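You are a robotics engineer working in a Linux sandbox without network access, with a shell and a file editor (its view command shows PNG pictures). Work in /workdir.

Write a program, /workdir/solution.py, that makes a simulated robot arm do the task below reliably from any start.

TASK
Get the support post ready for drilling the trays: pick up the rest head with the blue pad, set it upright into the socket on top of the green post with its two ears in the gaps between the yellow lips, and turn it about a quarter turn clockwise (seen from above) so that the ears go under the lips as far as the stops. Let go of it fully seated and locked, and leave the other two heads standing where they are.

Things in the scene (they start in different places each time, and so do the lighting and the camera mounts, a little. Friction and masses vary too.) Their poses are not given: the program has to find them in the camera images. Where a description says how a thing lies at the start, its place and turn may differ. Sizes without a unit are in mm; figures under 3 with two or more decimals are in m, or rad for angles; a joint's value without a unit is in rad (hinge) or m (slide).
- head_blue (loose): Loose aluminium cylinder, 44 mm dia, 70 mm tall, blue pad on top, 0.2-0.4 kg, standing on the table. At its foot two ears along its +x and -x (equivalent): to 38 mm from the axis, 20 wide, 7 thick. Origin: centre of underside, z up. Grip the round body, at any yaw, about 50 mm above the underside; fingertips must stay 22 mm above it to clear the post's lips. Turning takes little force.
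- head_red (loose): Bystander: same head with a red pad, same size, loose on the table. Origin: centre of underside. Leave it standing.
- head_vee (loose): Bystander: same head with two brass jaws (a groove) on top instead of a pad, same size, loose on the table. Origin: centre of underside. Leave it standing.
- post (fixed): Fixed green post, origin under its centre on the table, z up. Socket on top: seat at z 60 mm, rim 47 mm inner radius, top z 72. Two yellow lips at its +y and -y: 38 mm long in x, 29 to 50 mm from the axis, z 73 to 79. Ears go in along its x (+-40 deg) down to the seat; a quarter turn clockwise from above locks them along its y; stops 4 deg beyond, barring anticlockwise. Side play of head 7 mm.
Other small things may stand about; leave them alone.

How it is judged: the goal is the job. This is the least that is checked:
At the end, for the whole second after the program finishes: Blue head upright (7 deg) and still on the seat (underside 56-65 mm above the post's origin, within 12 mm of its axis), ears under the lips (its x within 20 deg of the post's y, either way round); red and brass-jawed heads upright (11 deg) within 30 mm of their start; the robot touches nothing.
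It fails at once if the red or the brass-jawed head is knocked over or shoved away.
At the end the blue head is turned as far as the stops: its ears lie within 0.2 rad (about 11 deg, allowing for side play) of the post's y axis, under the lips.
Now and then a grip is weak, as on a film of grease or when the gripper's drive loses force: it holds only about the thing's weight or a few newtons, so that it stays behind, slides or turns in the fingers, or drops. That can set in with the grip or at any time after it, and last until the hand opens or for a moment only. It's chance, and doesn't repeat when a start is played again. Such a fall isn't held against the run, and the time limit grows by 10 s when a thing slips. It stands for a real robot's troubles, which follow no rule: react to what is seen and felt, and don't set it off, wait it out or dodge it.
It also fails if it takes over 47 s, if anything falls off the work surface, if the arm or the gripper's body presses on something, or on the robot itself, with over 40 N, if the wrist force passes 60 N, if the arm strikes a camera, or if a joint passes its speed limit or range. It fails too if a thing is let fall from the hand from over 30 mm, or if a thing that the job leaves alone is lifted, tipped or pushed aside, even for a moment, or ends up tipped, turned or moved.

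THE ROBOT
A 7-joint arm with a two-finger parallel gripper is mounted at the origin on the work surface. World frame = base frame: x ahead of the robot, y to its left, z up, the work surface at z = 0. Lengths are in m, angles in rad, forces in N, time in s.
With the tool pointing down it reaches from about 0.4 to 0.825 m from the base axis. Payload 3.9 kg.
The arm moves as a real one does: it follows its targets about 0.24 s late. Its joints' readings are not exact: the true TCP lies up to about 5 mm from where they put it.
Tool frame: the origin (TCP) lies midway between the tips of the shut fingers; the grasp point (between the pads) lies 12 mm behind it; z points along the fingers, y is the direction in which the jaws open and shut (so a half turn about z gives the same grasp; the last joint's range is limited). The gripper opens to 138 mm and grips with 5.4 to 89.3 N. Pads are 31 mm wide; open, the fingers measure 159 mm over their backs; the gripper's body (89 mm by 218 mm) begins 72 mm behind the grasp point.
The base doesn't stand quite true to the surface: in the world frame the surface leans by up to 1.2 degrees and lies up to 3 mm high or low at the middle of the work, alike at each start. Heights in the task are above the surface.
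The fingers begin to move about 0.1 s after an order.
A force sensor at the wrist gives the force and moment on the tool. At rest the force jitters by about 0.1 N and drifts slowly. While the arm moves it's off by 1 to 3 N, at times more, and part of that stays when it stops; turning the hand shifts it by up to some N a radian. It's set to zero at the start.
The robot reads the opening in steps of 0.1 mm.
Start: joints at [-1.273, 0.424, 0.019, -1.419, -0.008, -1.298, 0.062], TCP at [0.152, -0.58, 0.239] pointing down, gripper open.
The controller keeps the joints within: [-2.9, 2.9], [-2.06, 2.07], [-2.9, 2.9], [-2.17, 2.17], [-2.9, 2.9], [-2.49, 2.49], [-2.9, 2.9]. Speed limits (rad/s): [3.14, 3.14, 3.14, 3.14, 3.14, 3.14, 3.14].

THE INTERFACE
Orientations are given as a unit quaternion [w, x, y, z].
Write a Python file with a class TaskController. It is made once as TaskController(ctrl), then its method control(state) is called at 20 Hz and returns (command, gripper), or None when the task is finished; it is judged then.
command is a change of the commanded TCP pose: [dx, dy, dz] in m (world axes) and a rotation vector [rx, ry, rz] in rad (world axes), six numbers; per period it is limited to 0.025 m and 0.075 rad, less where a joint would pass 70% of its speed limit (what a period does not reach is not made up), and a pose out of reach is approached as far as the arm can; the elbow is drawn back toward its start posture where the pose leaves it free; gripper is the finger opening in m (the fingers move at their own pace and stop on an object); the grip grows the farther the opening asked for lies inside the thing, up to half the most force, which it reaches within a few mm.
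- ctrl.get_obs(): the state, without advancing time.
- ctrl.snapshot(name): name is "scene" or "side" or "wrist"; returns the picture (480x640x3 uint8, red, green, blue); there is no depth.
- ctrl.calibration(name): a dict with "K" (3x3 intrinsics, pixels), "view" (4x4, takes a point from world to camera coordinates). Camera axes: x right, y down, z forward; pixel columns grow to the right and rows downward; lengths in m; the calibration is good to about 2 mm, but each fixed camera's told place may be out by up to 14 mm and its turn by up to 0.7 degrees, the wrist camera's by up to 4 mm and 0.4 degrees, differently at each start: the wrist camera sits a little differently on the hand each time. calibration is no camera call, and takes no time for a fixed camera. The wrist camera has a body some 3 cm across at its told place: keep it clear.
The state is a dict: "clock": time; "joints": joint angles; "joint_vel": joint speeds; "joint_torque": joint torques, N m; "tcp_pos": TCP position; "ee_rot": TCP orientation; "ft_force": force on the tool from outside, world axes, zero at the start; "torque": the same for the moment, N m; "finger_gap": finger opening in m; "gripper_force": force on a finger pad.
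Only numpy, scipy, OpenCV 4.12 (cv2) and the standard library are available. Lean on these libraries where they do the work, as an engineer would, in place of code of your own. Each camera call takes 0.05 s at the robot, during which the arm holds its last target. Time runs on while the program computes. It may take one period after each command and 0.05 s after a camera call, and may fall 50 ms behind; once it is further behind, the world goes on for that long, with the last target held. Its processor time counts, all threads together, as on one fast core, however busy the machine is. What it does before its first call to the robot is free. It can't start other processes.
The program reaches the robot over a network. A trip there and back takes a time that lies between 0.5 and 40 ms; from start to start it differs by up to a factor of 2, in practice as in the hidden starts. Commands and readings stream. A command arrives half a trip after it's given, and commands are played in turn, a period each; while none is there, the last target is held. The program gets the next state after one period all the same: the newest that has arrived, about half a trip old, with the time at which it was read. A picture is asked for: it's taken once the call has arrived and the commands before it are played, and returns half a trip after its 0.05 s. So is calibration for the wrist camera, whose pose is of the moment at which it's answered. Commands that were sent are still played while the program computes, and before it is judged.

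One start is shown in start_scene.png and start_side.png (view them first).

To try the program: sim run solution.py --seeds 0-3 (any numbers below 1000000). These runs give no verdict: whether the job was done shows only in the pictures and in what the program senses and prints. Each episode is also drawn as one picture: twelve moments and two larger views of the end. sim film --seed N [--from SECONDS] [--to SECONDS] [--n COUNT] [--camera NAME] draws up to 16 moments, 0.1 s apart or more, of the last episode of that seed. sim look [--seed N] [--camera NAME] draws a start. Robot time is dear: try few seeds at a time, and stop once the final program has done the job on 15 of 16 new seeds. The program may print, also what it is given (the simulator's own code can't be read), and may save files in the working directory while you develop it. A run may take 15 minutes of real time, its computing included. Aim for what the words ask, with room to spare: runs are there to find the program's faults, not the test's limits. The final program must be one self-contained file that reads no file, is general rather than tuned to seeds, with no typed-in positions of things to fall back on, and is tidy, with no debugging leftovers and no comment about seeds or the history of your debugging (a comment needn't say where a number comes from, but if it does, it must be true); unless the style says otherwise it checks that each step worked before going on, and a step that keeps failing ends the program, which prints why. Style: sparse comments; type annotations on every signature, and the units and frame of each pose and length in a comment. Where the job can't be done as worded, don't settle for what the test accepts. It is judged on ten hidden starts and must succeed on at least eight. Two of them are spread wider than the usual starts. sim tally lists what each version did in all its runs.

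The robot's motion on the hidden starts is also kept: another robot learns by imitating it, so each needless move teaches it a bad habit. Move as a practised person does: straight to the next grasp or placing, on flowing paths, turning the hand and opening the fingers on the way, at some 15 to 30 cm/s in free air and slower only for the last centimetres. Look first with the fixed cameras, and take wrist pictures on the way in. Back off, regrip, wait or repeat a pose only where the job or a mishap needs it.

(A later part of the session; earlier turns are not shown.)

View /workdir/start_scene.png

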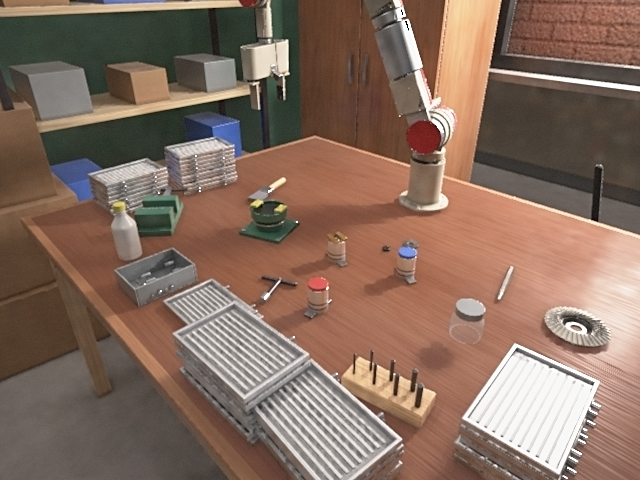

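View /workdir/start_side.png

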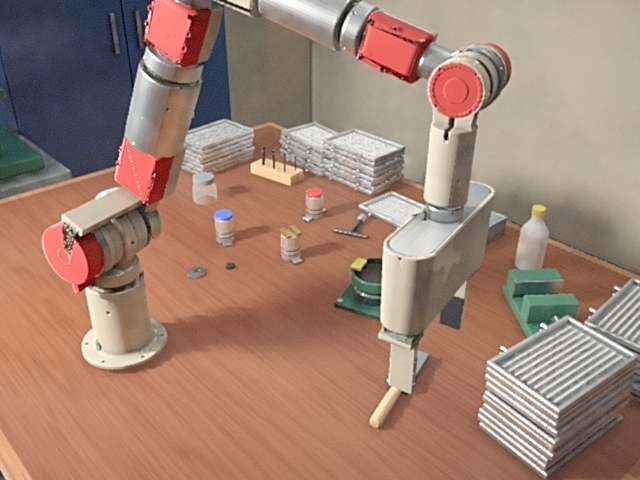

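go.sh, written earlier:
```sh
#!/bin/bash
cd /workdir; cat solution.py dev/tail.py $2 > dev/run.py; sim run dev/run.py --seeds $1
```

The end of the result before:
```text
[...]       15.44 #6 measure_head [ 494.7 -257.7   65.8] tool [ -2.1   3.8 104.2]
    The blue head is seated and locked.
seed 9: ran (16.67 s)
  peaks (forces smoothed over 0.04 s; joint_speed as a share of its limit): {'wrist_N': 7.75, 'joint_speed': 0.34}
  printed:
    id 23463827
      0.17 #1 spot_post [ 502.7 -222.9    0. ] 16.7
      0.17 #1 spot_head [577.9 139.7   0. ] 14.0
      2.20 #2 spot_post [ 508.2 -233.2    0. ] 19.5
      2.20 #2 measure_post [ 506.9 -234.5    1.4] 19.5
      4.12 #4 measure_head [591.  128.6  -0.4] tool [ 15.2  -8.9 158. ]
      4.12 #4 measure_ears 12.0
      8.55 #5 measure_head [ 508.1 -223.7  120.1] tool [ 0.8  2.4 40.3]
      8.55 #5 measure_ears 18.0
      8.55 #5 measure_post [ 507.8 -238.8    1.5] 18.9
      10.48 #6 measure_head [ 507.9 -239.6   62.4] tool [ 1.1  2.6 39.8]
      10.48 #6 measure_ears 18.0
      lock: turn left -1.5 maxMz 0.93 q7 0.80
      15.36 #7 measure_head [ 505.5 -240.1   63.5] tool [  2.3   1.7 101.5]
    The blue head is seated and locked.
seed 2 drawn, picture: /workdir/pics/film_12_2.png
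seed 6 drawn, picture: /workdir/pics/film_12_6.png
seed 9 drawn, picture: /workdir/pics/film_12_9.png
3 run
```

```bash
cd /workdir; sed -i 's/1600/1700/g; s/range(16)/range(17)/' dev/sway.py; python3 dev/sway.py 23463804 23463871 23463827; python3 dev/log.py 23463871 10 16 2; python3 dev/log.py 23463804 3.4 7.5 2
```

View /workdir/pics/m.png

```text
10.03 [ 497.9 -260.3  129.3   -4.9] v4 e [ 0.1 -0.5 10.9 -0.3] F [-2.5 -0.6 -2.5] Mz -0.06 g 43.3 45 q7 -0.31 seat/set_down
10.12 [ 497.8 -260.3  125.6   -4.9] v4 e [ 0.  -0.5  8.5 -0.3] F [-2.4 -0.7 -1.8] Mz -0.06 g 43.3 45 q7 -0.31 seat/set_down
10.22 [ 497.7 -260.3  122.1   -4.9] v3 e [-0.1 -0.5  6.3 -0.3] F [-2.7 -1.  -2.1] Mz -0.05 g 43.3 45 q7 -0.31 seat/set_down
10.32 [ 497.7 -260.3  119.5   -4.9] v3 e [-0.1 -0.5  5.  -0.3] F [-2.9 -0.8 -2.7] Mz -0.06 g 43.3 45 q7 -0.31 seat/set_down
10.43 [ 497.8 -260.3  118.7   -4.9] v1 e [-0.  -0.5 -0.5 -0.3] F [-2.7 -0.2  4.4] Mz -0.07 g 43.3 45 q7 -0.31 seat/set_down
10.61 [ 497.8 -260.2  118.6   -4.9] v0 e [-0.  -0.4 -1.3  0.2] F [-2.5 -0.1 10.5] Mz -0.07 g 43.3 45 q7 -0.31 lock/lock
10.71 [ 497.8 -260.2  118.6   -4.9] v0 e [-0.  -0.4 -2.   1.7] F [-2.4 -0.2 10.1] Mz -0.05 g 43.3 45 q7 -0.31 lock/lock
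10.81 [ 497.8 -260.2  118.6   -4.9] v0 e [-0.  -0.4 -2.6  4.1] F [-2.4 -0.3  9.5] Mz -0.02 g 43.3 45 q7 -0.32 lock/lock
10.91 [ 497.8 -260.3  118.6   -5.7] v0 e [-0.1 -0.5 -3.1  6.7] F [-2.5 -0.7  8.8] Mz -0.00 g 43.3 45 q7 -0.30 lock/lock
11.01 [ 497.3 -260.4  118.7   -7.3] v1 e [-0.5 -0.6 -3.4  9.6] F [-1.  -1.1  6. ] Mz -0.03 g 43.3 45 q7 -0.28 lock/lock
11.11 [ 495.5 -259.9  118.7   -9.7] v2 e [-2.3 -0.1 -3.5 12.6] F [-1.6 -1.3  4. ] Mz -0.02 g 43.3 45 q7 -0.25 lock/lock
11.21 [ 494.6 -259.6  118.7  -13. ] v1 e [-3.2  0.2 -3.4 15.6] F [-1.3 -1.3  1.9] Mz -0.02 g 43.3 45 q7 -0.19 lock/lock
11.31 [ 494.2 -259.3  118.7  -17.3] v0 e [-3.6  0.5 -3.5 18.2] F [-1.7 -1.   1. ] Mz -0.03 g 43.3 45 q7 -0.13 lock/lock
11.41 [ 494.1 -259.2  118.6  -22.6] v0 e [-3.7  0.6 -3.5 19.9] F [-2.  -0.5  1.1] Mz -0.02 g 43.3 45 q7 -0.05 lock/lock
11.51 [ 494.  -258.9  118.6  -28.5] v0 e [-3.8  0.9 -3.5 20.8] F [-1.6 -0.4  2. ] Mz -0.00 g 43.3 45 q7 0.05 lock/lock
11.61 [ 494.  -258.6  118.6  -34.9] v0 e [-3.9  1.2 -3.5 21.2] F [-1.6  0.5  2. ] Mz -0.00 g 43.3 45 q7 0.15 lock/lock
11.71 [ 494.  -258.3  118.6  -41.6] v0 e [-3.8  1.5 -3.5 21.5] F [-0.1  0.5  2. ] Mz 0.01 g 43.3 45 q7 0.25 lock/lock
11.81 [ 494.2 -258.2  118.7  -48.4] v0 e [-3.6  1.6 -3.5 21.4] F [-0.9  0.2  2.4] Mz 0.02 g 43.3 45 q7 0.35 lock/lock
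11.91 [ 494.3 -258.2  118.6  -55.2] v0 e [-3.5  1.6 -3.5 20.5] F [-0.5  0.3  1.9] Mz 0.02 g 43.3 45 q7 0.46 lock/lock
12.01 [ 494.3 -258.2  118.7  -61.9] v0 e [-3.5  1.6 -3.5 18.6] F [-0.8  0.1  2. ] Mz 0.01 g 43.3 45 q7 0.57 lock/lock
12.11 [ 494.4 -258.2  118.7  -68.3] v0 e [-3.4  1.6 -3.4 16.1] F [-0.6  0.1  1.8] Mz 0.03 g 43.3 45 q7 0.67 lock/lock
12.21 [ 494.4 -258.2  118.7  -74. ] v0 e [-3.4  1.6 -3.4 13.3] F [-0.1  0.8  2. ] Mz 0.01 g 43.3 45 q7 0.76 lock/lock
12.31 [ 494.5 -258.2  118.7  -78.9] v0 e [-3.3  1.6 -3.4 10.9] F [0.3 0.5 2.2] Mz 0.01 g 43.3 45 q7 0.84 lock/lock
12.41 [ 494.5 -258.2  118.7  -82.9] v0 e [-3.3  1.6 -3.4  9. ] F [-0.   0.5  1.8] Mz 0.01 g 43.3 45 q7 0.90 lock/lock
12.51 [ 494.5 -258.2  118.8  -86.2] v0 e [-3.3  1.6 -3.4  6.9] F [0.7 0.2 1.4] Mz 0.02 g 43.3 45 q7 0.96 lock/lock
12.61 [ 494.5 -258.1  118.8  -88.9] v0 e [-3.3  1.7 -3.4  5.4] F [ 1.1 -0.5  1.5] Mz 0.01 g 43.3 45 q7 1.00 lock/lock
12.71 [ 494.5 -258.1  118.8  -91. ] v0 e [-3.3  1.7 -3.4  4.4] F [-0.   0.2  1.5] Mz 0.00 g 43.3 45 q7 1.04 lock/lock
12.81 [ 494.5 -258.1  118.8  -92.7] v0 e [-3.3  1.7 -3.3  3.9] F [ 0.2 -0.  -0.1] Mz 0.02 g 43.3 45 q7 1.07 lock/lock
12.91 [ 494.7 -258.4  119.1  -94.2] v0 e [-3.1  1.4 -3.   3.5] F [ 0.3 -0.2 -2.7] Mz -0.00 g 43.3 45 q7 1.09 lock/lock
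13.01 [ 495.2 -260.   119.9  -95.6] v2 e [-2.6 -0.2 -2.2  3.2] F [ 0.1 -1.2 -2.7] Mz -0.00 g 43.3 45 q7 1.12 lock/lock
13.11 [ 495.8 -260.6  120.2  -96.8] v1 e [-2.  -0.8 -2.   3.2] F [ 0.5 -0.8 -2.4] Mz -0.00 g 43.3 45 q7 1.14 lock/lock
13.21 [ 496.5 -260.2  120.   -97.9] v1 e [-1.3 -0.4 -2.1  3.2] F [ 1.1 -0.4 -2.8] Mz 0.00 g 43.3 45 q7 1.16 lock/lock
13.31 [ 496.8 -260.3  119.8  -99. ] v0 e [-1.  -0.5 -2.3  3.3] F [ 0.7 -1.3 -2.8] Mz 0.00 g 43.3 45 q7 1.18 lock/lock
13.41 [ 497.3 -260.3  119.7 -100.1] v1 e [-0.5 -0.5 -2.5  3.3] F [ 1.2 -1.1 -2.6] Mz 0.04 g 43.3 45 q7 1.21 lock/lock
13.51 [ 497.4 -260.3  119.6 -100.7] v0 e [-0.4 -0.5 -2.5 -0.8] F [ 0.8 -0.5 -0.6] Mz 0.72 g 43.3 45 q7 1.22 lock/lock/pause/until
13.61 [ 497.4 -260.3  119.7 -100.9] v0 e [-0.4 -0.5 -2.5 -1.1] F [ 0.2 -1.9 -4.5] Mz 1.00 g 43.3 45 q7 1.23 lock/lock/until
13.71 [ 497.6 -259.9  120.2 -100.8] v1 e [-0.2 -0.1 -1.9 -0.9] F [-0.4 -1.9 -7.1] Mz 0.79 g 43.3 45 q7 1.23 lock/lock/until
13.81 [ 497.5 -259.9  121.2 -100.8] v1 e [-0.3 -0.1 -0.9 -0.9] F [-0.  -1.8 -6.7] Mz 0.81 g 43.3 45 q7 1.23 lock/lock/until
13.91 [ 497.4 -260.2  122.2 -100.7] v1 e [-0.4 -0.4  0.  -0.9] F [-1.1 -0.6 -6.5] Mz 0.71 g 43.3 45 q7 1.23 lock/lock/until
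14.01 [ 497.4 -260.1  122.3 -100.6] v0 e [-0.4 -0.3  0.2 -0.7] F [-1.3 -0.  -5.5] Mz 0.49 g 43.3 45 q7 1.23 lock/lock/until
14.11 [ 497.3 -260.1  122.4 -100.4] v0 e [-0.5 -0.3  0.2 -0.6] F [-1.8  0.3 -4.3] Mz 0.33 g 43.3 45 q7 1.23 lock/lock/until
14.21 [ 497.3 -260.1  122.4 -100.4] v0 e [-0.5 -0.3  0.3 -0.5] F [-1.8  0.7 -3.4] Mz 0.28 g 43.3 45 q7 1.24 withdraw/let_go/until
14.31 [ 497.5 -260.2  122.3 -100.5] v0 e [-0.3 -0.4  0.2 -0.6] F [-3.3  1.3 -1.2] Mz 0.05 g 44.4 0 q7 1.24 withdraw/let_go/until
14.41 [ 502.1 -263.1  123.8 -100.6] v6 e [ 4.3 -3.3 -0.3 -0.7] F [ 0.5 -0.7  1.5] Mz 0.01 g 64.0 0 q7 1.25 withdraw/until
14.51 [ 500.1 -261.7  123.2 -100.4] v3 e [ 2.3 -1.9 -6.7 -0.6] F [ 0.4 -0.5  0.1] Mz 0.00 g 72.8 0 q7 1.25 withdraw/until
14.61 [ 498.5 -260.8  123.3 -100.3] v2 e [  0.7  -1.  -15.9  -0.4] F [ 0.5 -0.6  0. ] Mz -0.01 g 73.9 0 q7 1.25 withdraw/until
14.71 [ 497.9 -260.5  125.3 -100.2] v2 e [  0.1  -0.7 -23.8  -0.4] F [ 1.4 -1.1 -0.2] Mz -0.01 g 74.0 0 q7 1.25 withdraw/until
14.81 [ 495.9 -259.7  129.2 -100.2] v4 e [ -1.9   0.1 -29.9  -0.4] F [ 1.4 -0.9 -0.6] Mz -0.00 g 74.0 0 q7 1.25 withdraw/until
14.91 [ 492.8 -258.   136.7 -100.2] v8 e [ -5.    1.8 -32.4  -0.4] F [-1.2  0.3 -0.6] Mz -0.01 g 74.0 0 q7 1.26 withdraw/until
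15.01 [ 496.  -259.6  146.8 -100.2] v11 e [ -1.8   0.2 -32.4  -0.3] F [ 0.5 -0.9  0.2] Mz 0.00 g 74.0 0 q7 1.26 withdraw/until
15.11 [ 498.1 -260.5  157.  -100.1] v11 e [  0.3  -0.7 -30.2  -0.3] F [ 1.2 -0.5  0.4] Mz -0.01 g 74.0 0 q7 1.26 withdraw/until
15.21 [ 497.8 -260.4  166.9 -100.1] v10 e [ -0.   -0.6 -24.5  -0.3] F [ 1.1 -0.6 -0.2] Mz 0.01 g 74.0 0 q7 1.27 withdraw/until
15.31 [ 497.9 -260.4  176.2 -100.1] v9 e [  0.1  -0.6 -15.9  -0.3] F [ 0.6 -1.3  0.2] Mz -0.02 g 74.0 0 q7 1.27 withdraw/until
3.46 [570.1  -5.7 184.7 -71.5] v27 e [-49.5 -75.1   9.7  -1.1] F [-0.1  0.   0.3] Mz 0.01 g 74.0 0 q7 1.39 pick/approach
3.56 [584.9  16.5 182.3 -71.3] v27 e [-46.4 -71.2   9.4  -1. ] F [ 0.9  0.5 -0.2] Mz -0.00 g 74.0 0 q7 1.42 pick/approach
3.66 [599.2  38.5 179.8 -71.2] v26 e [-41.5 -64.3   8.7  -1. ] F [-0.3 -0.9 -0.3] Mz -0.00 g 74.0 0 q7 1.46 pick/approach
3.76 [612.6  59.3 177.5 -71. ] v25 e [-35.5 -55.5   7.7  -0.9] F [-0.3  0.5  0.3] Mz 0.01 g 74.0 0 q7 1.49 pick/approach
3.86 [624.3  77.7 175.5 -70.8] v22 e [-29.3 -45.8   8.1  -0.8] F [ 0.1 -0.3  1.2] Mz 0.00 g 74.0 0 q7 1.52 pick/until
3.96 [633.8  93.7 173.6 -70.7] v19 e [-23.1 -35.2  11.4  -0.7] F [0.7 0.3 0. ] Mz 0.01 g 74.0 0 q7 1.54 pick/until
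4.06 [641.9 107.6 171.6 -70.5] v16 e [-16.4 -23.6  20.3  -0.5] F [ 1.3  0.  -0.8] Mz 0.01 g 74.0 0 q7 1.55 pick/glance
4.24 [651.5 125.7 162.3 -70.1] v12 e [-5.6 -4.  24.3 -0.1] F [0.2 0.2 0.1] Mz -0.01 g 74.0 0 q7 1.57 pick/until
4.34 [654.  130.3 155.6 -70. ] v8 e [-1.5  2.6 26.6 -0. ] F [0.6 0.4 0.5] Mz -0.01 g 74.0 0 q7 1.57 pick/until
4.44 [656.9 132.  149.  -70. ] v7 e [ 3.   6.4 29.   0. ] F [-0.1  0.3 -0.3] Mz 0.00 g 74.0 0 q7 1.57 pick/until
4.54 [660.3 130.9 142.3 -70.1] v8 e [ 8.1  7.3 30.3 -0.1] F [0.8 0.1 1.5] Mz -0.00 g 74.0 0 q7 1.57 pick/until
4.64 [657.5 127.1 131.8 -70.3] v12 e [ 6.9  5.5 24.7 -0.3] F [ 0.2 -0.3  0.3] Mz 0.01 g 74.0 0 q7 1.57 pick/until
4.74 [655.7 121.8 122.4 -70.6] v11 e [ 6.7  2.2 17.4 -0.6] F [ 0.5 -0.1  0.3] Mz 0.00 g 74.0 0 q7 1.56 pick/until
4.84 [653.7 115.8 115.  -70.9] v10 e [ 6.3 -1.9 10.  -0.9] F [ 0.3  0.3 -0.2] Mz 0.00 g 74.0 0 q7 1.56 pick/until
4.94 [651.2 113.1 110.1 -70.9] v6 e [ 4.2 -3.9  6.5 -0.9] F [ 0.2 -1.  -0.5] Mz 0.01 g 74.0 0 q7 1.55 pick/descend/until
5.04 [648.6 114.4 107.2 -70.7] v4 e [ 1.6 -2.7  7.9 -0.7] F [-1.  -0.6 -0. ] Mz 0.02 g 74.0 0 q7 1.55 pick/descend/until
5.14 [647.4 117.3 105.1 -70.3] v4 e [ 0.5  0.3 12.9 -0.3] F [-0.3 -0.8 -0.1] Mz 0.01 g 74.0 0 q7 1.54 pick/descend/until
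5.24 [647.  121.2 102.6 -70. ] v5 e [ 0.1  4.2 18.3  0. ] F [ 0.2 -0.2  0.3] Mz 0.01 g 74.0 0 q7 1.54 pick/descend/until
5.34 [646.4 122.8  97.7 -69.8] v5 e [-0.6  5.8 21.4  0.2] F [-0.2  0.3  0.2] Mz -0.01 g 74.0 0 q7 1.54 pick/descend/until
5.44 [646.3 121.6  91.3 -69.9] v6 e [-0.7  4.6 23.   0.1] F [-0.4  0.4  0.3] Mz -0.00 g 74.0 0 q7 1.53 pick/descend/until
5.54 [646.6 118.6  84.1 -70.1] v8 e [-0.3  1.6 23.7 -0.1] F [-0.8 -0.   0.5] Mz -0.00 g 74.0 0 q7 1.53 pick/descend/until
5.64 [647.2 114.6  76.6 -70.4] v9 e [ 0.2 -2.4 22.7 -0.4] F [ 0.4 -0.5 -0.1] Mz -0.01 g 74.0 0 q7 1.53 pick/descend/until
5.74 [646.9 114.6  68.8 -70.5] v8 e [-0.  -2.4 18.6 -0.4] F [ 0.7 -1.2  0.3] Mz 0.00 g 74.0 0 q7 1.53 pick/descend/until
5.84 [646.6 116.9  61.5 -70.3] v8 e [-0.3 -0.1 12.2 -0.3] F [-0.2  0.2  0.2] Mz 0.01 g 74.0 0 q7 1.53 pick/descend/until
5.94 [646.6 116.7  55.9 -70.3] v6 e [-0.3 -0.3  6.5 -0.3] F [-0.1 -0.6 -0.3] Mz 0.00 g 74.0 0 q7 1.53 pick/descend/until
6.04 [646.6 116.5  52.4 -70.3] v3 e [-0.3 -0.5  3.1 -0.3] F [-0.1  0.2 -0.1] Mz -0.00 g 74.0 0 q7 1.52 pick/descend/until
6.14 [646.7 116.6  50.6 -70.3] v2 e [-0.2 -0.4  1.3 -0.3] F [ 0.  -0.2 -0.1] Mz 0.00 g 74.0 0 q7 1.52 pick/close/until
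6.24 [646.8 116.6  49.7 -70.3] v1 e [-0.1 -0.4  0.4 -0.3] F [ 0.2 -0.4  0. ] Mz 0.02 g 73.0 0 q7 1.52 pick/close/until
6.34 [646.6 116.6  49.2 -70.3] v1 e [-0.3 -0.4 -0.1 -0.3] F [ 0.4 -0.3 -0.1] Mz 0.01 g 53.0 0 q7 1.52 pick/close/until
6.44 [648.  117.   49.2 -70.3] v2 e [ 1.1 -0.1 -2.  -0.3] F [0.3 0.  1.5] Mz 0.01 g 43.3 45 q7 1.52 carry/lift/until
6.54 [648.  117.   49.2 -70.3] v0 e [ 1.1 -0.  -7.8 -0.3] F [0.5 0.  3.1] Mz 0.00 g 43.3 45 q7 1.52 carry/lift/until
6.64 [647.9 116.9  49.2 -70.3] v0 e [  1.   -0.1 -17.5  -0.3] F [1.6 0.2 1.4] Mz 0.01 g 43.3 45 q7 1.51 carry/lift/until
6.74 [645.2 116.4  49.3 -70.3] v3 e [ -1.7  -0.6 -30.9  -0.3] F [2.3 0.2 1.7] Mz 0.01 g 43.3 45 q7 1.51 carry/lift/until
6.84 [641.  115.6  50.1 -70.3] v5 e [ -5.9  -1.4 -46.7  -0.3] F [ 0.5 -0.2 -4.9] Mz -0.00 g 43.3 45 q7 1.51 carry/lift/until
6.94 [638.7 114.9  59.7 -70.3] v10 e [ -8.2  -2.1 -54.1  -0.3] F [-1.1 -0.4 -4.3] Mz 0.01 g 43.3 45 q7 1.51 carry/lift/until
7.04 [645.  116.1  76.  -70.3] v18 e [ -1.7  -0.5 -54.8  -0.3] F [ 0.3  0.7 -3.3] Mz -0.01 g 43.3 45 q7 1.51 carry
7.14 [646.8 116.7  93.5 -70.3] v18 e [  1.8   3.6 -52.2  -0.7] F [ 1.7 -0.2 -2.2] Mz 0.01 g 43.3 45 q7 1.50 carry
7.24 [646.3 116.4 110.  -70.3] v17 e [  4.7  10.2 -46.9  -1.3] F [ 0.4 -0.7 -2.7] Mz -0.01 g 43.3 45 q7 1.50 carry
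7.34 [645.8 116.1 126.  -70. ] v16 e [  9.2  20.3 -38.2  -2.1] F [-0.9  0.6 -3. ] Mz -0.02 g 43.3 45 q7 1.49 carry
7.44 [643.9 113.8 140.4 -69.4] v15 e [ 14.1  31.9 -27.3  -2.9] F [ 0.3 -0.5 -2.4] Mz -0.01 g 43.3 45 q7 1.48 carry
```

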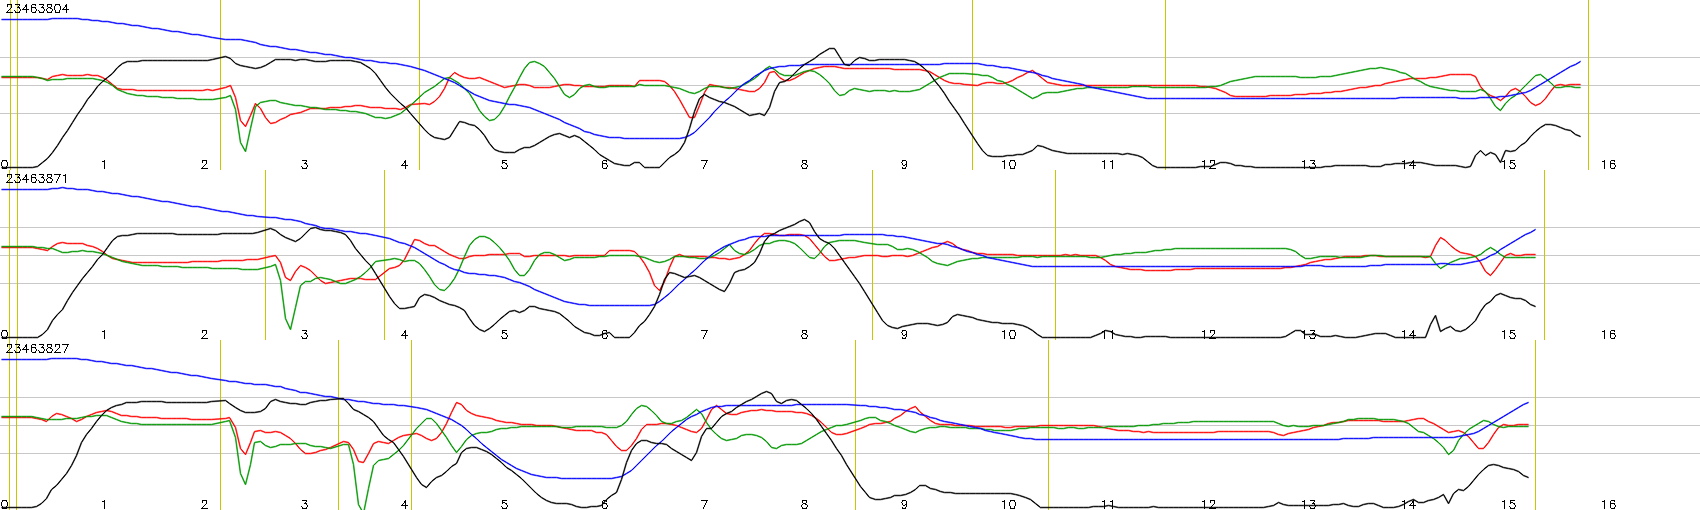

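```bash
cd /workdir; python3 - <<'E'
import pickle,numpy as np
d=pickle.load(open('data/r23463871.pkl','rb')); v=np.array([l[0]['joint_vel'] for l in d['log']]); print(np.abs(v).max(0),[d['log'][i][0]['clock'] for i in np.abs(v).argmax(0)])
s=open('solution.py').read()
s=s.replace('''            force = self.push()[:3]
            arm.base[:3] +=''','''            force = self.push()[:2]
            arm.base[:2] +=''')
s=s.replace("arm.pose[2] + 0.0005","arm.pose[2] + 0.0008").replace("stop + 0.17","stop + 0.14").replace("arm.base[3] -= 0.2 * PERIOD","arm.base[3] -= 0.16 * PERIOD").replace("arm.pose[3] + 0.01\n","arm.pose[3] + 0.02\n")
s=s.replace("arm.off_goal(3) < 0.009","arm.off_goal(2) < 0.011").replace("self.push()[5] < 0.3, 0.6)","self.push()[5] < 0.3, 1.0)")
open('solution.py','w').write(s)
E
dev/go.sh 1-3 dev/drop1.py | grep -v contrast
```

```text
[0.60708625 0.1993115  0.24513311 0.25277658 0.14680914 0.35155809
 1.56031577] [8.0417, 6.7917, 11.6083, 1.175, 11.6083, 6.5417, 7.9917]
seed 1: ran (15.92 s, 0.19 s of it while the program computed)
  peaks (forces smoothed over 0.04 s; joint_speed as a share of its limit): {'wrist_N': 4.39, 'joint_speed': 0.51}
  printed:
    id 23511958
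      0.15 #1 spot_post [ 601.6 -236.4    0. ] 29.8
      0.15 #1 spot_head [551.1  40.    0. ] -10.0
      2.52 #2 spot_post [ 589.3 -242.9    0. ] 31.1
      2.52 #2 measure_post [ 588.3 -244.7    1. ] 31.0
      3.94 #3 measure_head [547.   45.8   3.7] tool [ -8.4 -39.2 154.6]
      3.94 #3 measure_ears -12.0
    drop after 1.706
    At 8.3 s: the head slipped out of the fingers
      9.52 #4 measure_head None
      9.52 #4 measure_fallen [507.3 -57.   22. ] 111.0
      11.93 #5 measure_fallen [508.8 -56.   22. ] 117.0
      14.43 #7 standing_room None
    Giving up: no room to stand the fallen head up
seed 2: ran (22.27 s)
  peaks (forces smoothed over 0.04 s; joint_speed as a share of its limit): {'wrist_N': 20.9, 'joint_speed': 0.35}
  printed:
    id 23512160
      0.17 #1 spot_post [ 430.3 -321.7    0. ] -28.0
      0.17 #1 spot_head [665.3 141.    0. ] -70.0
      2.21 #2 spot_post [ 419.4 -349.7    0. ] -28.3
      2.21 #2 measure_post [ 418.8 -349.8    1.6] -28.3
      4.19 #3 measure_head [646.9 117.   -0.7] tool [ -0.6   0.7 157.1]
      4.19 #3 measure_ears -74.0
    drop after 1.72
    At 7.9 s: the head slipped out of the fingers
      9.07 #4 measure_head [557.1 -93.9   5.6] tool [ -18.1 -110.5  151.3]
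      9.07 #4 measure_ears -64.0
      10.21 #5 measure_head [557.7 -90.1   2.3] tool [ -6.5 -22.9 151.1]
      10.21 #5 measure_ears -66.0
      14.33 #6 measure_head [ 424.2 -335.4  119. ] tool [-1.   1.7 41.2]
      14.33 #6 measure_ears -30.0
      14.33 #6 measure_post [ 418.6 -353.6    2.3] -28.5
      16.32 #7 measure_head [ 418.5 -354.1   62.5] tool [-1.2  1.6 41.5]
      16.32 #7 measure_ears -28.0
      lock: turn left -1.1 maxMz 0.75 q7 1.04
      20.95 #8 measure_head [ 421.4 -347.    62.3] tool [ -5.9  -0.1 102.2]
    The blue head is seated and locked.
seed 3: ran (34.52 s, 0.22 s of it while the program computed)
  peaks (forces smoothed over 0.04 s; joint_speed as a share of its limit): {'wrist_N': 22.12, 'joint_speed': 0.68}
  printed:
    id 23512060
      0.17 #1 spot_post [ 434.3 -276.5    0. ] 3.9
      0.17 #1 spot_head [552.1 138.2   0. ] 56.0
      1.84 #2 spot_post [ 439.5 -267.9    0. ] 5.9
      1.84 #2 measure_post [ 437.1 -270.9    4.2] 5.5
      4.04 #4 measure_head [552.9 144.1   1.5] tool [ 15.6 -15.4 156.3]
      4.04 #4 measure_ears 54.0
    drop after 1.72
    At 7.9 s: the head slipped out of the fingers
      9.07 #5 measure_head None
      9.07 #5 measure_fallen [ 470.9 -173.3   22. ] 6.0
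      10.20 #6 measure_fallen [ 470.9 -173.1   22. ] 3.0
      12.66 #8 standing_room [  459.    140.3    50.  -1361.4 -1151.9]
      21.66 #9 measure_head [461.4 143.1   1.2] tool [ -1.8 -16.6 135.2]
      21.66 #9 measure_ears -4.0
      26.49 #10 measure_head [ 438.8 -260.2  117.1] tool [ 1.9  0.7 41.5]
      26.49 #10 measure_ears 4.0
      26.49 #10 measure_post [ 438.1 -271.6    3.7] 5.4
      28.43 #11 measure_head [ 437.3 -274.8   63.2] tool [ 1.7  1.2 41.8]
      28.43 #11 measure_ears 4.0
      lock: turn left -1.8 maxMz 0.88 q7 0.64
      33.21 #12 measure_head [ 437.  -271.6   64.5] tool [ -1.2  -1.4 101.6]
    The blue head is seated and locked.
seed 1 drawn, picture: /workdir/pics/film_15_1.png
seed 2 drawn, picture: /workdir/pics/film_15_2.png
seed 3 drawn, picture: /workdir/pics/film_15_3.png
3 run
```

```bash
cd /workdir; sim film --seed 3 --from 11 --to 24 --n 16 --camera scene; python3 dev/log.py 23512060 10 22.5 4;  python3 dev/log.py 23512160 16 21.5 3; python3 - <<'E'
import sys; sys.path.insert(0,'/workdir')
from solution import *
import pickle
d=pickle.load(open('data/r23511958.pkl','rb')); V=[View(**p['v']) for p in d['pics']]; t=[]
for z in (0,.035,.066):
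    g=box(np.arange(-.1,.8,.0025),np.arange(-.75,.45,.0025),(z,)); t.append(cv2.cvtColor(seen_free(V,g).reshape(360,480).astype(np.uint8)*255,8))
cv2.imwrite('pics/m.png',np.vstack([np.hstack(t),np.hstack([cv2.resize(V[i].image[...,::-1],(480,360)) for i in (5,6,7)])]))
E
```

View /workdir/pics/m.png

```text
picture: /workdir/pics/part_0_3.png
10.07 [ 453.1 -178.5  143.     0.7] v5 e [ 2.  -3.   7.6 -5.1] F [-0.8  0.3 -0.7] Mz 0.01 g 64.0 0 q7 -0.28 recover/take_fallen/until
10.35 [ 451.4 -176.5  136.1    4.6] v3 e [ 0.4 -1.5  8.5 -0.5] F [-1.3 -0.3 -0.2] Mz 0.02 g 64.0 0 q7 -0.31 recover/take_fallen/until
10.55 [ 450.9 -175.7  131.1    5. ] v3 e [-0.1 -1.1 10.7  0.8] F [-1.  -0.1 -0.1] Mz 0.01 g 64.0 0 q7 -0.31 recover/take_fallen/until
10.75 [ 453.7 -176.   125.3    4.6] v3 e [ 2.8 -1.7 12.   1.2] F [-0.6 -0.  -0.7] Mz -0.01 g 64.0 0 q7 -0.30 recover/take_fallen/until
10.95 [ 453.5 -174.3  117.5    3.8] v4 e [ 2.6 -0.1  8.9  0.8] F [-0.9 -0.  -0.6] Mz -0.00 g 64.0 0 q7 -0.29 recover/take_fallen/descend/until
11.15 [ 451.8 -174.4  111.     3.1] v3 e [ 0.9 -0.2 13.9  0.1] F [-0.8 -0.5 -0.4] Mz -0.01 g 64.0 0 q7 -0.28 recover/take_fallen/descend/until
11.35 [ 451.3 -174.5  102.3    2.8] v4 e [ 0.4 -0.3 27.2 -0.2] F [-1.1  0.1  0.3] Mz -0.01 g 64.0 0 q7 -0.28 recover/take_fallen/descend/until
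11.55 [ 451.2 -174.3   85.1    2.8] v9 e [ 0.3 -0.2 34.3 -0.2] F [-1.1 -0.1  0.4] Mz 0.01 g 64.0 0 q7 -0.27 recover/take_fallen/descend/until
11.75 [ 451.1 -174.2   62.7    2.8] v11 e [ 0.2  0.  30.5 -0.2] F [-0.5  0.5 -0.3] Mz -0.02 g 64.0 0 q7 -0.27 recover/take_fallen/descend/until
11.95 [ 450.9 -173.9   42.2    2.5] v10 e [ 0.   0.2 17.1 -0.5] F [-0.4  1.8  0.7] Mz -0.07 g 63.9 1 q7 -0.26 recover/take_fallen/descend/until
12.15 [ 450.9 -174.1   29.8    2.6] v6 e [ 0.   0.   4.8 -0.4] F [-0.9  0.6  0.2] Mz -0.03 g 63.9 0 q7 -0.26 recover/take_fallen/descend/until
12.35 [ 450.9 -174.4   27.6    2.6] v1 e [ 0.  -0.2  2.6 -0.4] F [-1.4  0.8 10.3] Mz -0.08 g 63.9 5 q7 -0.26 recover/take_fallen/close/until
12.93 [ 451.1 -182.6   27.3    2.7] v1 e [ 0.2 -8.4 -1.5 -0.3] F [-0.3 -3.  12.2] Mz 0.15 g 43.8 46 q7 -0.26 recover/stand_up/lift/until
13.12 [ 451.  -182.6   27.3    2.7] v0 e [  0.1  -8.4 -45.9  -0.3] F [ 1.4 -3.7  9.1] Mz 0.22 g 43.8 46 q7 -0.26 recover/stand_up/lift/until
13.32 [ 444.3 -170.5   44.2    2.7] v11 e [ -6.6   3.7 -73.1  -0.3] F [-1.6  2.1 -4. ] Mz -0.18 g 43.8 44 q7 -0.27 recover/stand_up/lift/until
13.53 [ 446.1 -172.7   85.8    3.1] v21 e [ -7.   -0.8 -63.3   0.7] F [-0.8 -0.5 -5.3] Mz -0.03 g 43.8 44 q7 -0.28 recover/stand_up/until
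13.72 [ 447.1 -173.8  122.2    2.7] v18 e [-15.4 -11.6 -43.3   2.9] F [-1.4 -0.8 -4.4] Mz 0.02 g 43.8 44 q7 -0.28 recover/stand_up/until
13.93 [ 455.8 -168.2  150.2    0.7] v15 e [-22.1 -23.6 -17.8   5.6] F [-1.1 -0.6 -3.2] Mz 0.02 g 43.8 44 q7 -0.25 recover/stand_up/until
14.12 [ 472.6 -154.6  164.9   -2.8] v13 e [-23.9 -35.4  -3.1   8.7] F [-1.4 -0.5 -2.4] Mz 0.04 g 43.8 44 q7 -0.19 recover/stand_up/until
14.32 [ 489.8 -133.5  168.1   -8.4] v14 e [-22.2 -42.    0.1  10.5] F [-0.4 -0.4 -3.6] Mz -0.00 g 43.8 44 q7 -0.07 recover/stand_up/until
14.53 [ 506.2 -106.6  168.6  -15.4] v16 e [-16.5 -43.1   0.6  10.7] F [-0.4  0.5 -4. ] Mz -0.00 g 43.8 44 q7 0.11 recover/stand_up/until
14.72 [516.  -80.  168.3 -22.9] v14 e [-12.4 -44.6   0.3  10.5] F [-0.9 -0.4 -3. ] Mz 0.01 g 43.8 44 q7 0.37 recover/stand_up/until
14.93 [523.4 -54.2 168.  -30.7] v13 e [ -6.  -47.1  -0.   10. ] F [-1.1 -0.8 -4. ] Mz -0.01 g 43.8 44 q7 0.72 recover/stand_up/until
15.12 [527.3 -27.6 170.6 -38.1] v13 e [  1.6 -48.9   2.6   9.9] F [ 0.5 -0.2 -3.1] Mz -0.00 g 43.8 44 q7 1.14 recover/stand_up/until
15.32 [526.7   2.9 168.6 -45. ] v15 e [  9.8 -47.    0.6  10.3] F [-0.1 -0.1 -4. ] Mz 0.01 g 43.8 44 q7 1.55 recover/stand_up/until
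15.53 [517.5  33.6 163.5 -51.9] v15 e [ 14.  -45.2  -4.5  10.7] F [-1.4 -0.7 -5.2] Mz -0.13 g 43.8 44 q7 1.88 recover/stand_up/until
15.72 [509.   61.3 164.7 -58.6] v14 e [ 22.6 -44.8  -3.3  10.8] F [ 0.5 -1.2 -3.8] Mz -0.03 g 43.8 44 q7 2.09 recover/stand_up/until
15.93 [496.3  89.8 167.7 -65.4] v15 e [ 24.9 -36.   -0.3   9. ] F [ 0.4 -1.2 -4.5] Mz 0.01 g 43.8 44 q7 2.24 recover/stand_up/until
16.12 [480.7 116.  168.8 -70.7] v15 e [ 18.9 -21.3   0.8   6.5] F [-1.1  0.6 -5.1] Mz -0.01 g 43.8 44 q7 2.32 recover/stand_up/until
16.32 [468.1 131.7 168.7 -74.6] v10 e [ 9.1 -8.7  8.4  3.4] F [ 0.2 -0.4 -4.4] Mz -0.02 g 43.8 44 q7 2.37 recover/stand_up/until
16.52 [461.  139.7 164.4 -76.5] v6 e [ 1.9 -0.6 27.   1.5] F [-0.7 -0.4 -3.8] Mz -0.03 g 43.8 44 q7 2.40 recover/stand_up/until
16.73 [458.8 139.1 148.7 -77.5] v8 e [-0.2 -1.2 39.3  0.6] F [ 0.1 -1.  -3.6] Mz -0.01 g 43.8 44 q7 2.43 recover/stand_up/until
16.93 [461.2 138.  123.7 -77.9] v13 e [ 2.2 -2.3 40.4  0.1] F [-0.3  0.7 -3.5] Mz -0.01 g 43.8 44 q7 2.47 recover/stand_up/until
17.12 [460.5 137.   96.7 -78. ] v14 e [ 1.5 -3.3 25.9 -0. ] F [ 0.7  0.2 -5.1] Mz 0.05 g 43.8 44 q7 2.50 recover/stand_up/until
17.32 [458.3 137.6  77.5 -78. ] v10 e [-0.7 -2.7 14.5 -0. ] F [ 0.2 -1.  -4.6] Mz 0.01 g 43.8 44 q7 2.53 recover/stand_up/set_down
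17.52 [458.4 137.9  67.2 -77.8] v5 e [-0.6 -2.4 11.2  0.2] F [-0.2 -0.6 -4.6] Mz -0.01 g 43.8 44 q7 2.55 recover/stand_up/set_down
17.73 [458.6 137.9  59.5 -77.8] v4 e [-0.4 -2.4 10.5  0.2] F [ 0.7 -0.5 -3.6] Mz -0.00 g 43.8 44 q7 2.56 recover/stand_up/set_down
17.93 [458.6 137.8  52.4 -77.8] v4 e [-0.4 -2.5  6.   0.2] F [ 0.3 -0.3 -4.2] Mz 0.01 g 43.8 44 q7 2.58 recover/stand_up/set_down
18.12 [458.8 137.6  48.6 -77.7] v2 e [-0.2 -2.8  4.8  0.3] F [-0.3 -0.4 -1.1] Mz -0.04 g 43.8 44 q7 2.59 recover/stand_up/set_down
18.32 [459.3 137.3  48.2 -77.6] v0 e [ 0.3 -3.  -1.   0.4] F [-1.   0.7  6.7] Mz -0.27 g 43.8 44 q7 2.59 recover/stand_up/let_go/until
18.52 [458.7 138.4  44.9 -77.6] v2 e [-0.3 -2.  -8.7  0.4] F [ 1.5 -0.2 -1.1] Mz 0.08 g 71.3 0 q7 2.60 recover/stand_up/until
18.73 [458.8 135.6  49.  -77.9] v2 e [ -0.2  -4.8 -23.9   0.1] F [ 0.4 -0.8 -1.2] Mz 0.01 g 74.0 0 q7 2.60 recover/stand_up/until
18.93 [458.7 136.9  62.9 -77.9] v7 e [ -0.3  -3.4 -38.1   0.1] F [ 0.4 -0.8 -0.9] Mz 0.00 g 74.0 0 q7 2.59 recover/stand_up/until
19.12 [458.4 138.2  85.7 -77.8] v11 e [ -0.6  -2.1 -43.1   0.2] F [ 0.1 -0.9 -1.3] Mz -0.01 g 74.0 0 q7 2.57 pick/approach/until
19.32 [458.4 139.  112.6 -77.6] v13 e [ -0.6  -1.3 -32.8  -1.6] F [ 0.1 -1.  -0.7] Mz -0.01 g 74.0 0 q7 2.54 pick/approach/until
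19.52 [458.4 137.9 135.2 -76.6] v11 e [ -0.7  -2.4 -12.8  -5.1] F [ 1.7 -0.6 -0.8] Mz 0.02 g 74.0 0 q7 2.52 pick/approach/until
19.73 [458.5 136.5 145.9 -73.5] v5 e [-0.6 -3.9 -2.1 -9. ] F [ 0.2 -0.3 -0.2] Mz -0.01 g 74.0 0 q7 2.50 pick/approach/until
19.93 [459.6 134.1 149.8 -68.1] v2 e [  0.5  -6.2   1.8 -12.4] F [-0.7 -0.5 -0.4] Mz -0.01 g 74.0 0 q7 2.47 pick/approach/until
20.12 [460.5 132.3 151.2 -60.5] v1 e [  1.5  -8.    3.2 -13.7] F [-0.1 -0.9 -0.9] Mz -0.02 g 74.0 0 q7 2.42 pick/approach/until
20.32 [459.5 135.4 149.6 -51.5] v3 e [  0.4  -4.9   1.6 -13.7] F [-0.9  0.5 -1. ] Mz -0.02 g 74.0 0 q7 2.31 pick/approach/until
20.52 [458.5 134.4 148.7 -42.5] v1 e [ -0.5  -5.9   0.7 -13.6] F [-0.3 -0.9 -0. ] Mz -0.03 g 74.0 0 q7 2.10 pick/approach/until
20.73 [455.6 136.7 146.9 -33.1] v3 e [ -3.4  -3.6  -1.1 -13.1] F [-2.2  0.1 -0.8] Mz -0.03 g 74.0 0 q7 1.78 pick/approach/until
20.93 [450.6 129.7 143.8 -24.7] v5 e [ -8.4 -10.6  -4.2 -13.6] F [ 1.   0.3 -0.2] Mz 0.01 g 74.0 0 q7 1.42 pick/approach/until
21.12 [450.1 125.8 142.8 -16.2] v2 e [ -9.  -14.5  -5.2 -14. ] F [-0.8  0.6 -0.5] Mz -0.01 g 74.0 0 q7 1.01 pick/approach/until
21.32 [450.1 126.1 144.6  -7.2] v1 e [ -8.9 -14.2  -3.4 -12.2] F [-1.1  0.4 -2. ] Mz -0.00 g 74.0 0 q7 0.64 pick/approach/until
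21.52 [451.  127.9 147.8   1. ] v2 e [ -8.  -12.4   0.5  -9.3] F [-0.9 -0.5 -0.3] Mz 0.00 g 74.0 0 q7 0.38 pick/glance
21.81 [451.1 129.8 148.3   8.9] v1 e [ -8.5 -11.2  11.5  -3.1] F [-0.6 -0.5  0.2] Mz -0.00 g 74.0 0 q7 0.18 pick/until
22.01 [453.9 133.  142.4  11.3] v4 e [-6.4 -8.8 17.9 -0.7] F [-0.9  0.3 -0.4] Mz -0.00 g 74.0 0 q7 0.13 pick/until
22.21 [458.6 137.4 130.8  12.1] v7 e [-2.3 -5.1 21.7  0.1] F [-1.3 -0.3 -0.5] Mz 0.02 g 74.0 0 q7 0.11 pick/descend/until
22.41 [465.  140.9 118.9  12.2] v7 e [ 3.6 -2.2 30.1  0.2] F [-0.3  0.5  0.7] Mz 0.01 g 74.0 0 q7 0.11 pick/descend/until
16.03 [ 419.8 -352.5  119.6   -6.6] v3 e [-0.1 -0.5  6.2 -0.3] F [-0.1  0.4 -2.8] Mz 0.00 g 43.3 45 q7 -0.53 seat/set_down
16.18 [ 419.8 -352.6  116.    -6.6] v2 e [-0.  -0.6 -0.8 -0.3] F [0.8 2.6 9.1] Mz -0.01 g 43.3 45 q7 -0.53 seat/set_down
16.42 [ 419.8 -352.6  115.9   -6.6] v0 e [ 0.  -0.6 -0.8  0.8] F [0.5 1.3 6.6] Mz 0.01 g 43.3 45 q7 -0.53 lock/lock
16.57 [ 419.8 -352.6  115.9   -6.7] v0 e [ 0.  -0.6 -0.9  4. ] F [0.5 1.  6.1] Mz 0.03 g 43.3 45 q7 -0.53 lock/lock
16.72 [ 419.7 -352.6  116.    -8.2] v0 e [-0.1 -0.6 -0.8  8.1] F [0.  0.4 4. ] Mz 0.01 g 43.3 45 q7 -0.51 lock/lock
16.87 [ 419.2 -352.5  115.9  -11.5] v0 e [-0.7 -0.5 -0.9 12.5] F [ 0.2 -0.1  7.2] Mz 0.03 g 43.3 45 q7 -0.45 lock/lock
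17.02 [ 418.3 -352.1  115.9  -16.8] v1 e [-1.5 -0.1 -0.9 17. ] F [0.9 0.8 8.8] Mz 0.03 g 43.3 45 q7 -0.37 lock/lock
17.17 [ 418.  -351.9  115.9  -24.3] v0 e [-1.8  0.1 -0.9 19.8] F [-1.1  0.5  9.3] Mz 0.04 g 43.3 45 q7 -0.26 lock/lock
17.32 [ 417.8 -351.6  115.9  -33.5] v0 e [-2.   0.4 -0.9 21. ] F [ 0.4  1.6 10. ] Mz 0.04 g 43.3 45 q7 -0.11 lock/lock
17.47 [ 417.6 -351.1  115.9  -43.4] v0 e [-2.2  0.9 -0.9 21.4] F [0.  0.7 8.2] Mz 0.05 g 43.3 45 q7 0.04 lock/lock
17.62 [ 417.7 -350.6  115.9  -53.5] v0 e [-2.1  1.5 -0.9 21.2] F [ 0.8  0.7 10.6] Mz 0.04 g 43.3 45 q7 0.20 lock/lock
17.77 [ 418.3 -349.8  115.9  -63.6] v1 e [-1.5  2.2 -0.9 19. ] F [-0.7  0.5  8.7] Mz 0.03 g 43.3 45 q7 0.36 lock/lock
17.92 [ 419.1 -348.5  115.9  -72.9] v1 e [-0.8  3.5 -0.9 15.4] F [-0.1  0.1  9.8] Mz 0.04 g 43.3 45 q7 0.51 lock/lock
18.07 [ 420.  -347.2  116.   -80.6] v1 e [ 0.2  4.9 -0.8 11.2] F [-0.   0.7 10.3] Mz 0.03 g 43.3 45 q7 0.64 lock/lock
18.22 [ 420.8 -346.2  116.   -86.4] v1 e [ 0.9  5.8 -0.8  8.1] F [0.8 0.8 9.9] Mz 0.05 g 43.3 45 q7 0.73 lock/lock
18.37 [ 421.2 -345.9  116.   -90.5] v0 e [ 1.4  6.1 -0.8  5.4] F [ 0.5  1.2 10.1] Mz 0.04 g 43.3 45 q7 0.80 lock/lock
18.52 [ 421.4 -345.9  116.   -93.3] v0 e [ 1.5  6.1 -0.8  4. ] F [1.1 2.1 9. ] Mz 0.06 g 43.3 45 q7 0.85 lock/lock
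18.67 [ 421.3 -346.3  116.   -95.4] v0 e [ 1.5  5.7 -0.8  3.3] F [ 1.3  1.3 10.8] Mz 0.07 g 43.3 45 q7 0.89 lock/lock
18.82 [ 421.4 -346.5  115.9  -96.9] v0 e [ 1.6  5.5 -0.9  3.1] F [ 1.   2.5 15.3] Mz 0.12 g 43.3 45 q7 0.92 lock/lock
18.97 [ 422.  -347.   115.9  -98.2] v1 e [ 2.2  5.  -0.9  3.2] F [ 0.9  2.8 19.4] Mz 0.19 g 43.3 45 q7 0.94 lock/lock
19.12 [ 422.6 -347.6  115.8  -99.6] v1 e [ 2.8  4.4 -0.9  3.2] F [ 0.9  2.2 20.2] Mz 0.21 g 43.3 45 q7 0.97 lock/lock
19.27 [ 423.3 -348.2  115.9 -100.9] v1 e [ 3.5  3.8 -0.9  3.2] F [ 0.7  1.8 18.6] Mz 0.19 g 43.3 45 q7 1.00 lock/lock
19.42 [ 423.8 -348.8  115.9 -102.2] v1 e [ 4.   3.2 -0.9 -1.1] F [ 0.6  2.  17. ] Mz 0.34 g 43.3 45 q7 1.02 lock/lock/pause/until
19.57 [ 424.  -348.8  115.9 -102.5] v0 e [ 4.2  3.2 -0.9 -1.5] F [ 0.   1.7 14.8] Mz 0.68 g 43.3 45 q7 1.04 lock/lock/until
19.72 [ 424.  -348.9  116.  -102.1] v0 e [ 4.1  3.1 -0.8 -1. ] F [ 0.1  1.  13.1] Mz 0.12 g 43.3 45 q7 1.03 withdraw/let_go/until
19.87 [ 423.  -349.3  113.3 -101.5] v2 e [ 3.2  2.7 -3.9 -0.5] F [-0.4 -0.3 -1.3] Mz 0.02 g 52.5 0 q7 1.03 withdraw/until
20.02 [ 418.9 -350.4  113.1 -101.5] v3 e [ -0.9   1.6 -11.4  -0.4] F [-0.3 -0.7 -0.3] Mz 0.00 g 72.8 0 q7 1.03 withdraw/until
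20.17 [ 417.8 -355.6  116.5 -101.7] v4 e [ -2.1  -3.6 -22.3  -0.7] F [-1.  -1.4 -0.2] Mz -0.00 g 74.0 0 q7 1.03 withdraw/until
20.32 [ 416.1 -351.5  122.9 -101.6] v5 e [ -3.8   0.5 -30.9  -0.5] F [-0.  -0.8 -0.6] Mz 0.00 g 74.0 0 q7 1.04 withdraw/until
20.47 [ 416.  -350.5  136.2 -101.5] v9 e [ -3.8   1.6 -32.6  -0.4] F [-0.4 -0.   0.2] Mz 0.01 g 74.0 0 q7 1.05 withdraw/until
20.62 [ 419.8 -353.   151.6 -101.4] v11 e [ -0.   -1.  -30.3  -0.3] F [ 0.7 -0.4 -0.5] Mz -0.00 g 74.0 0 q7 1.05 withdraw/until
20.77 [ 419.9 -352.7  166.4 -101.3] v10 e [  0.   -0.6 -20.3  -0.3] F [ 0.3 -0.2  0.3] Mz 0.01 g 74.0 0 q7 1.06 withdraw/until
```

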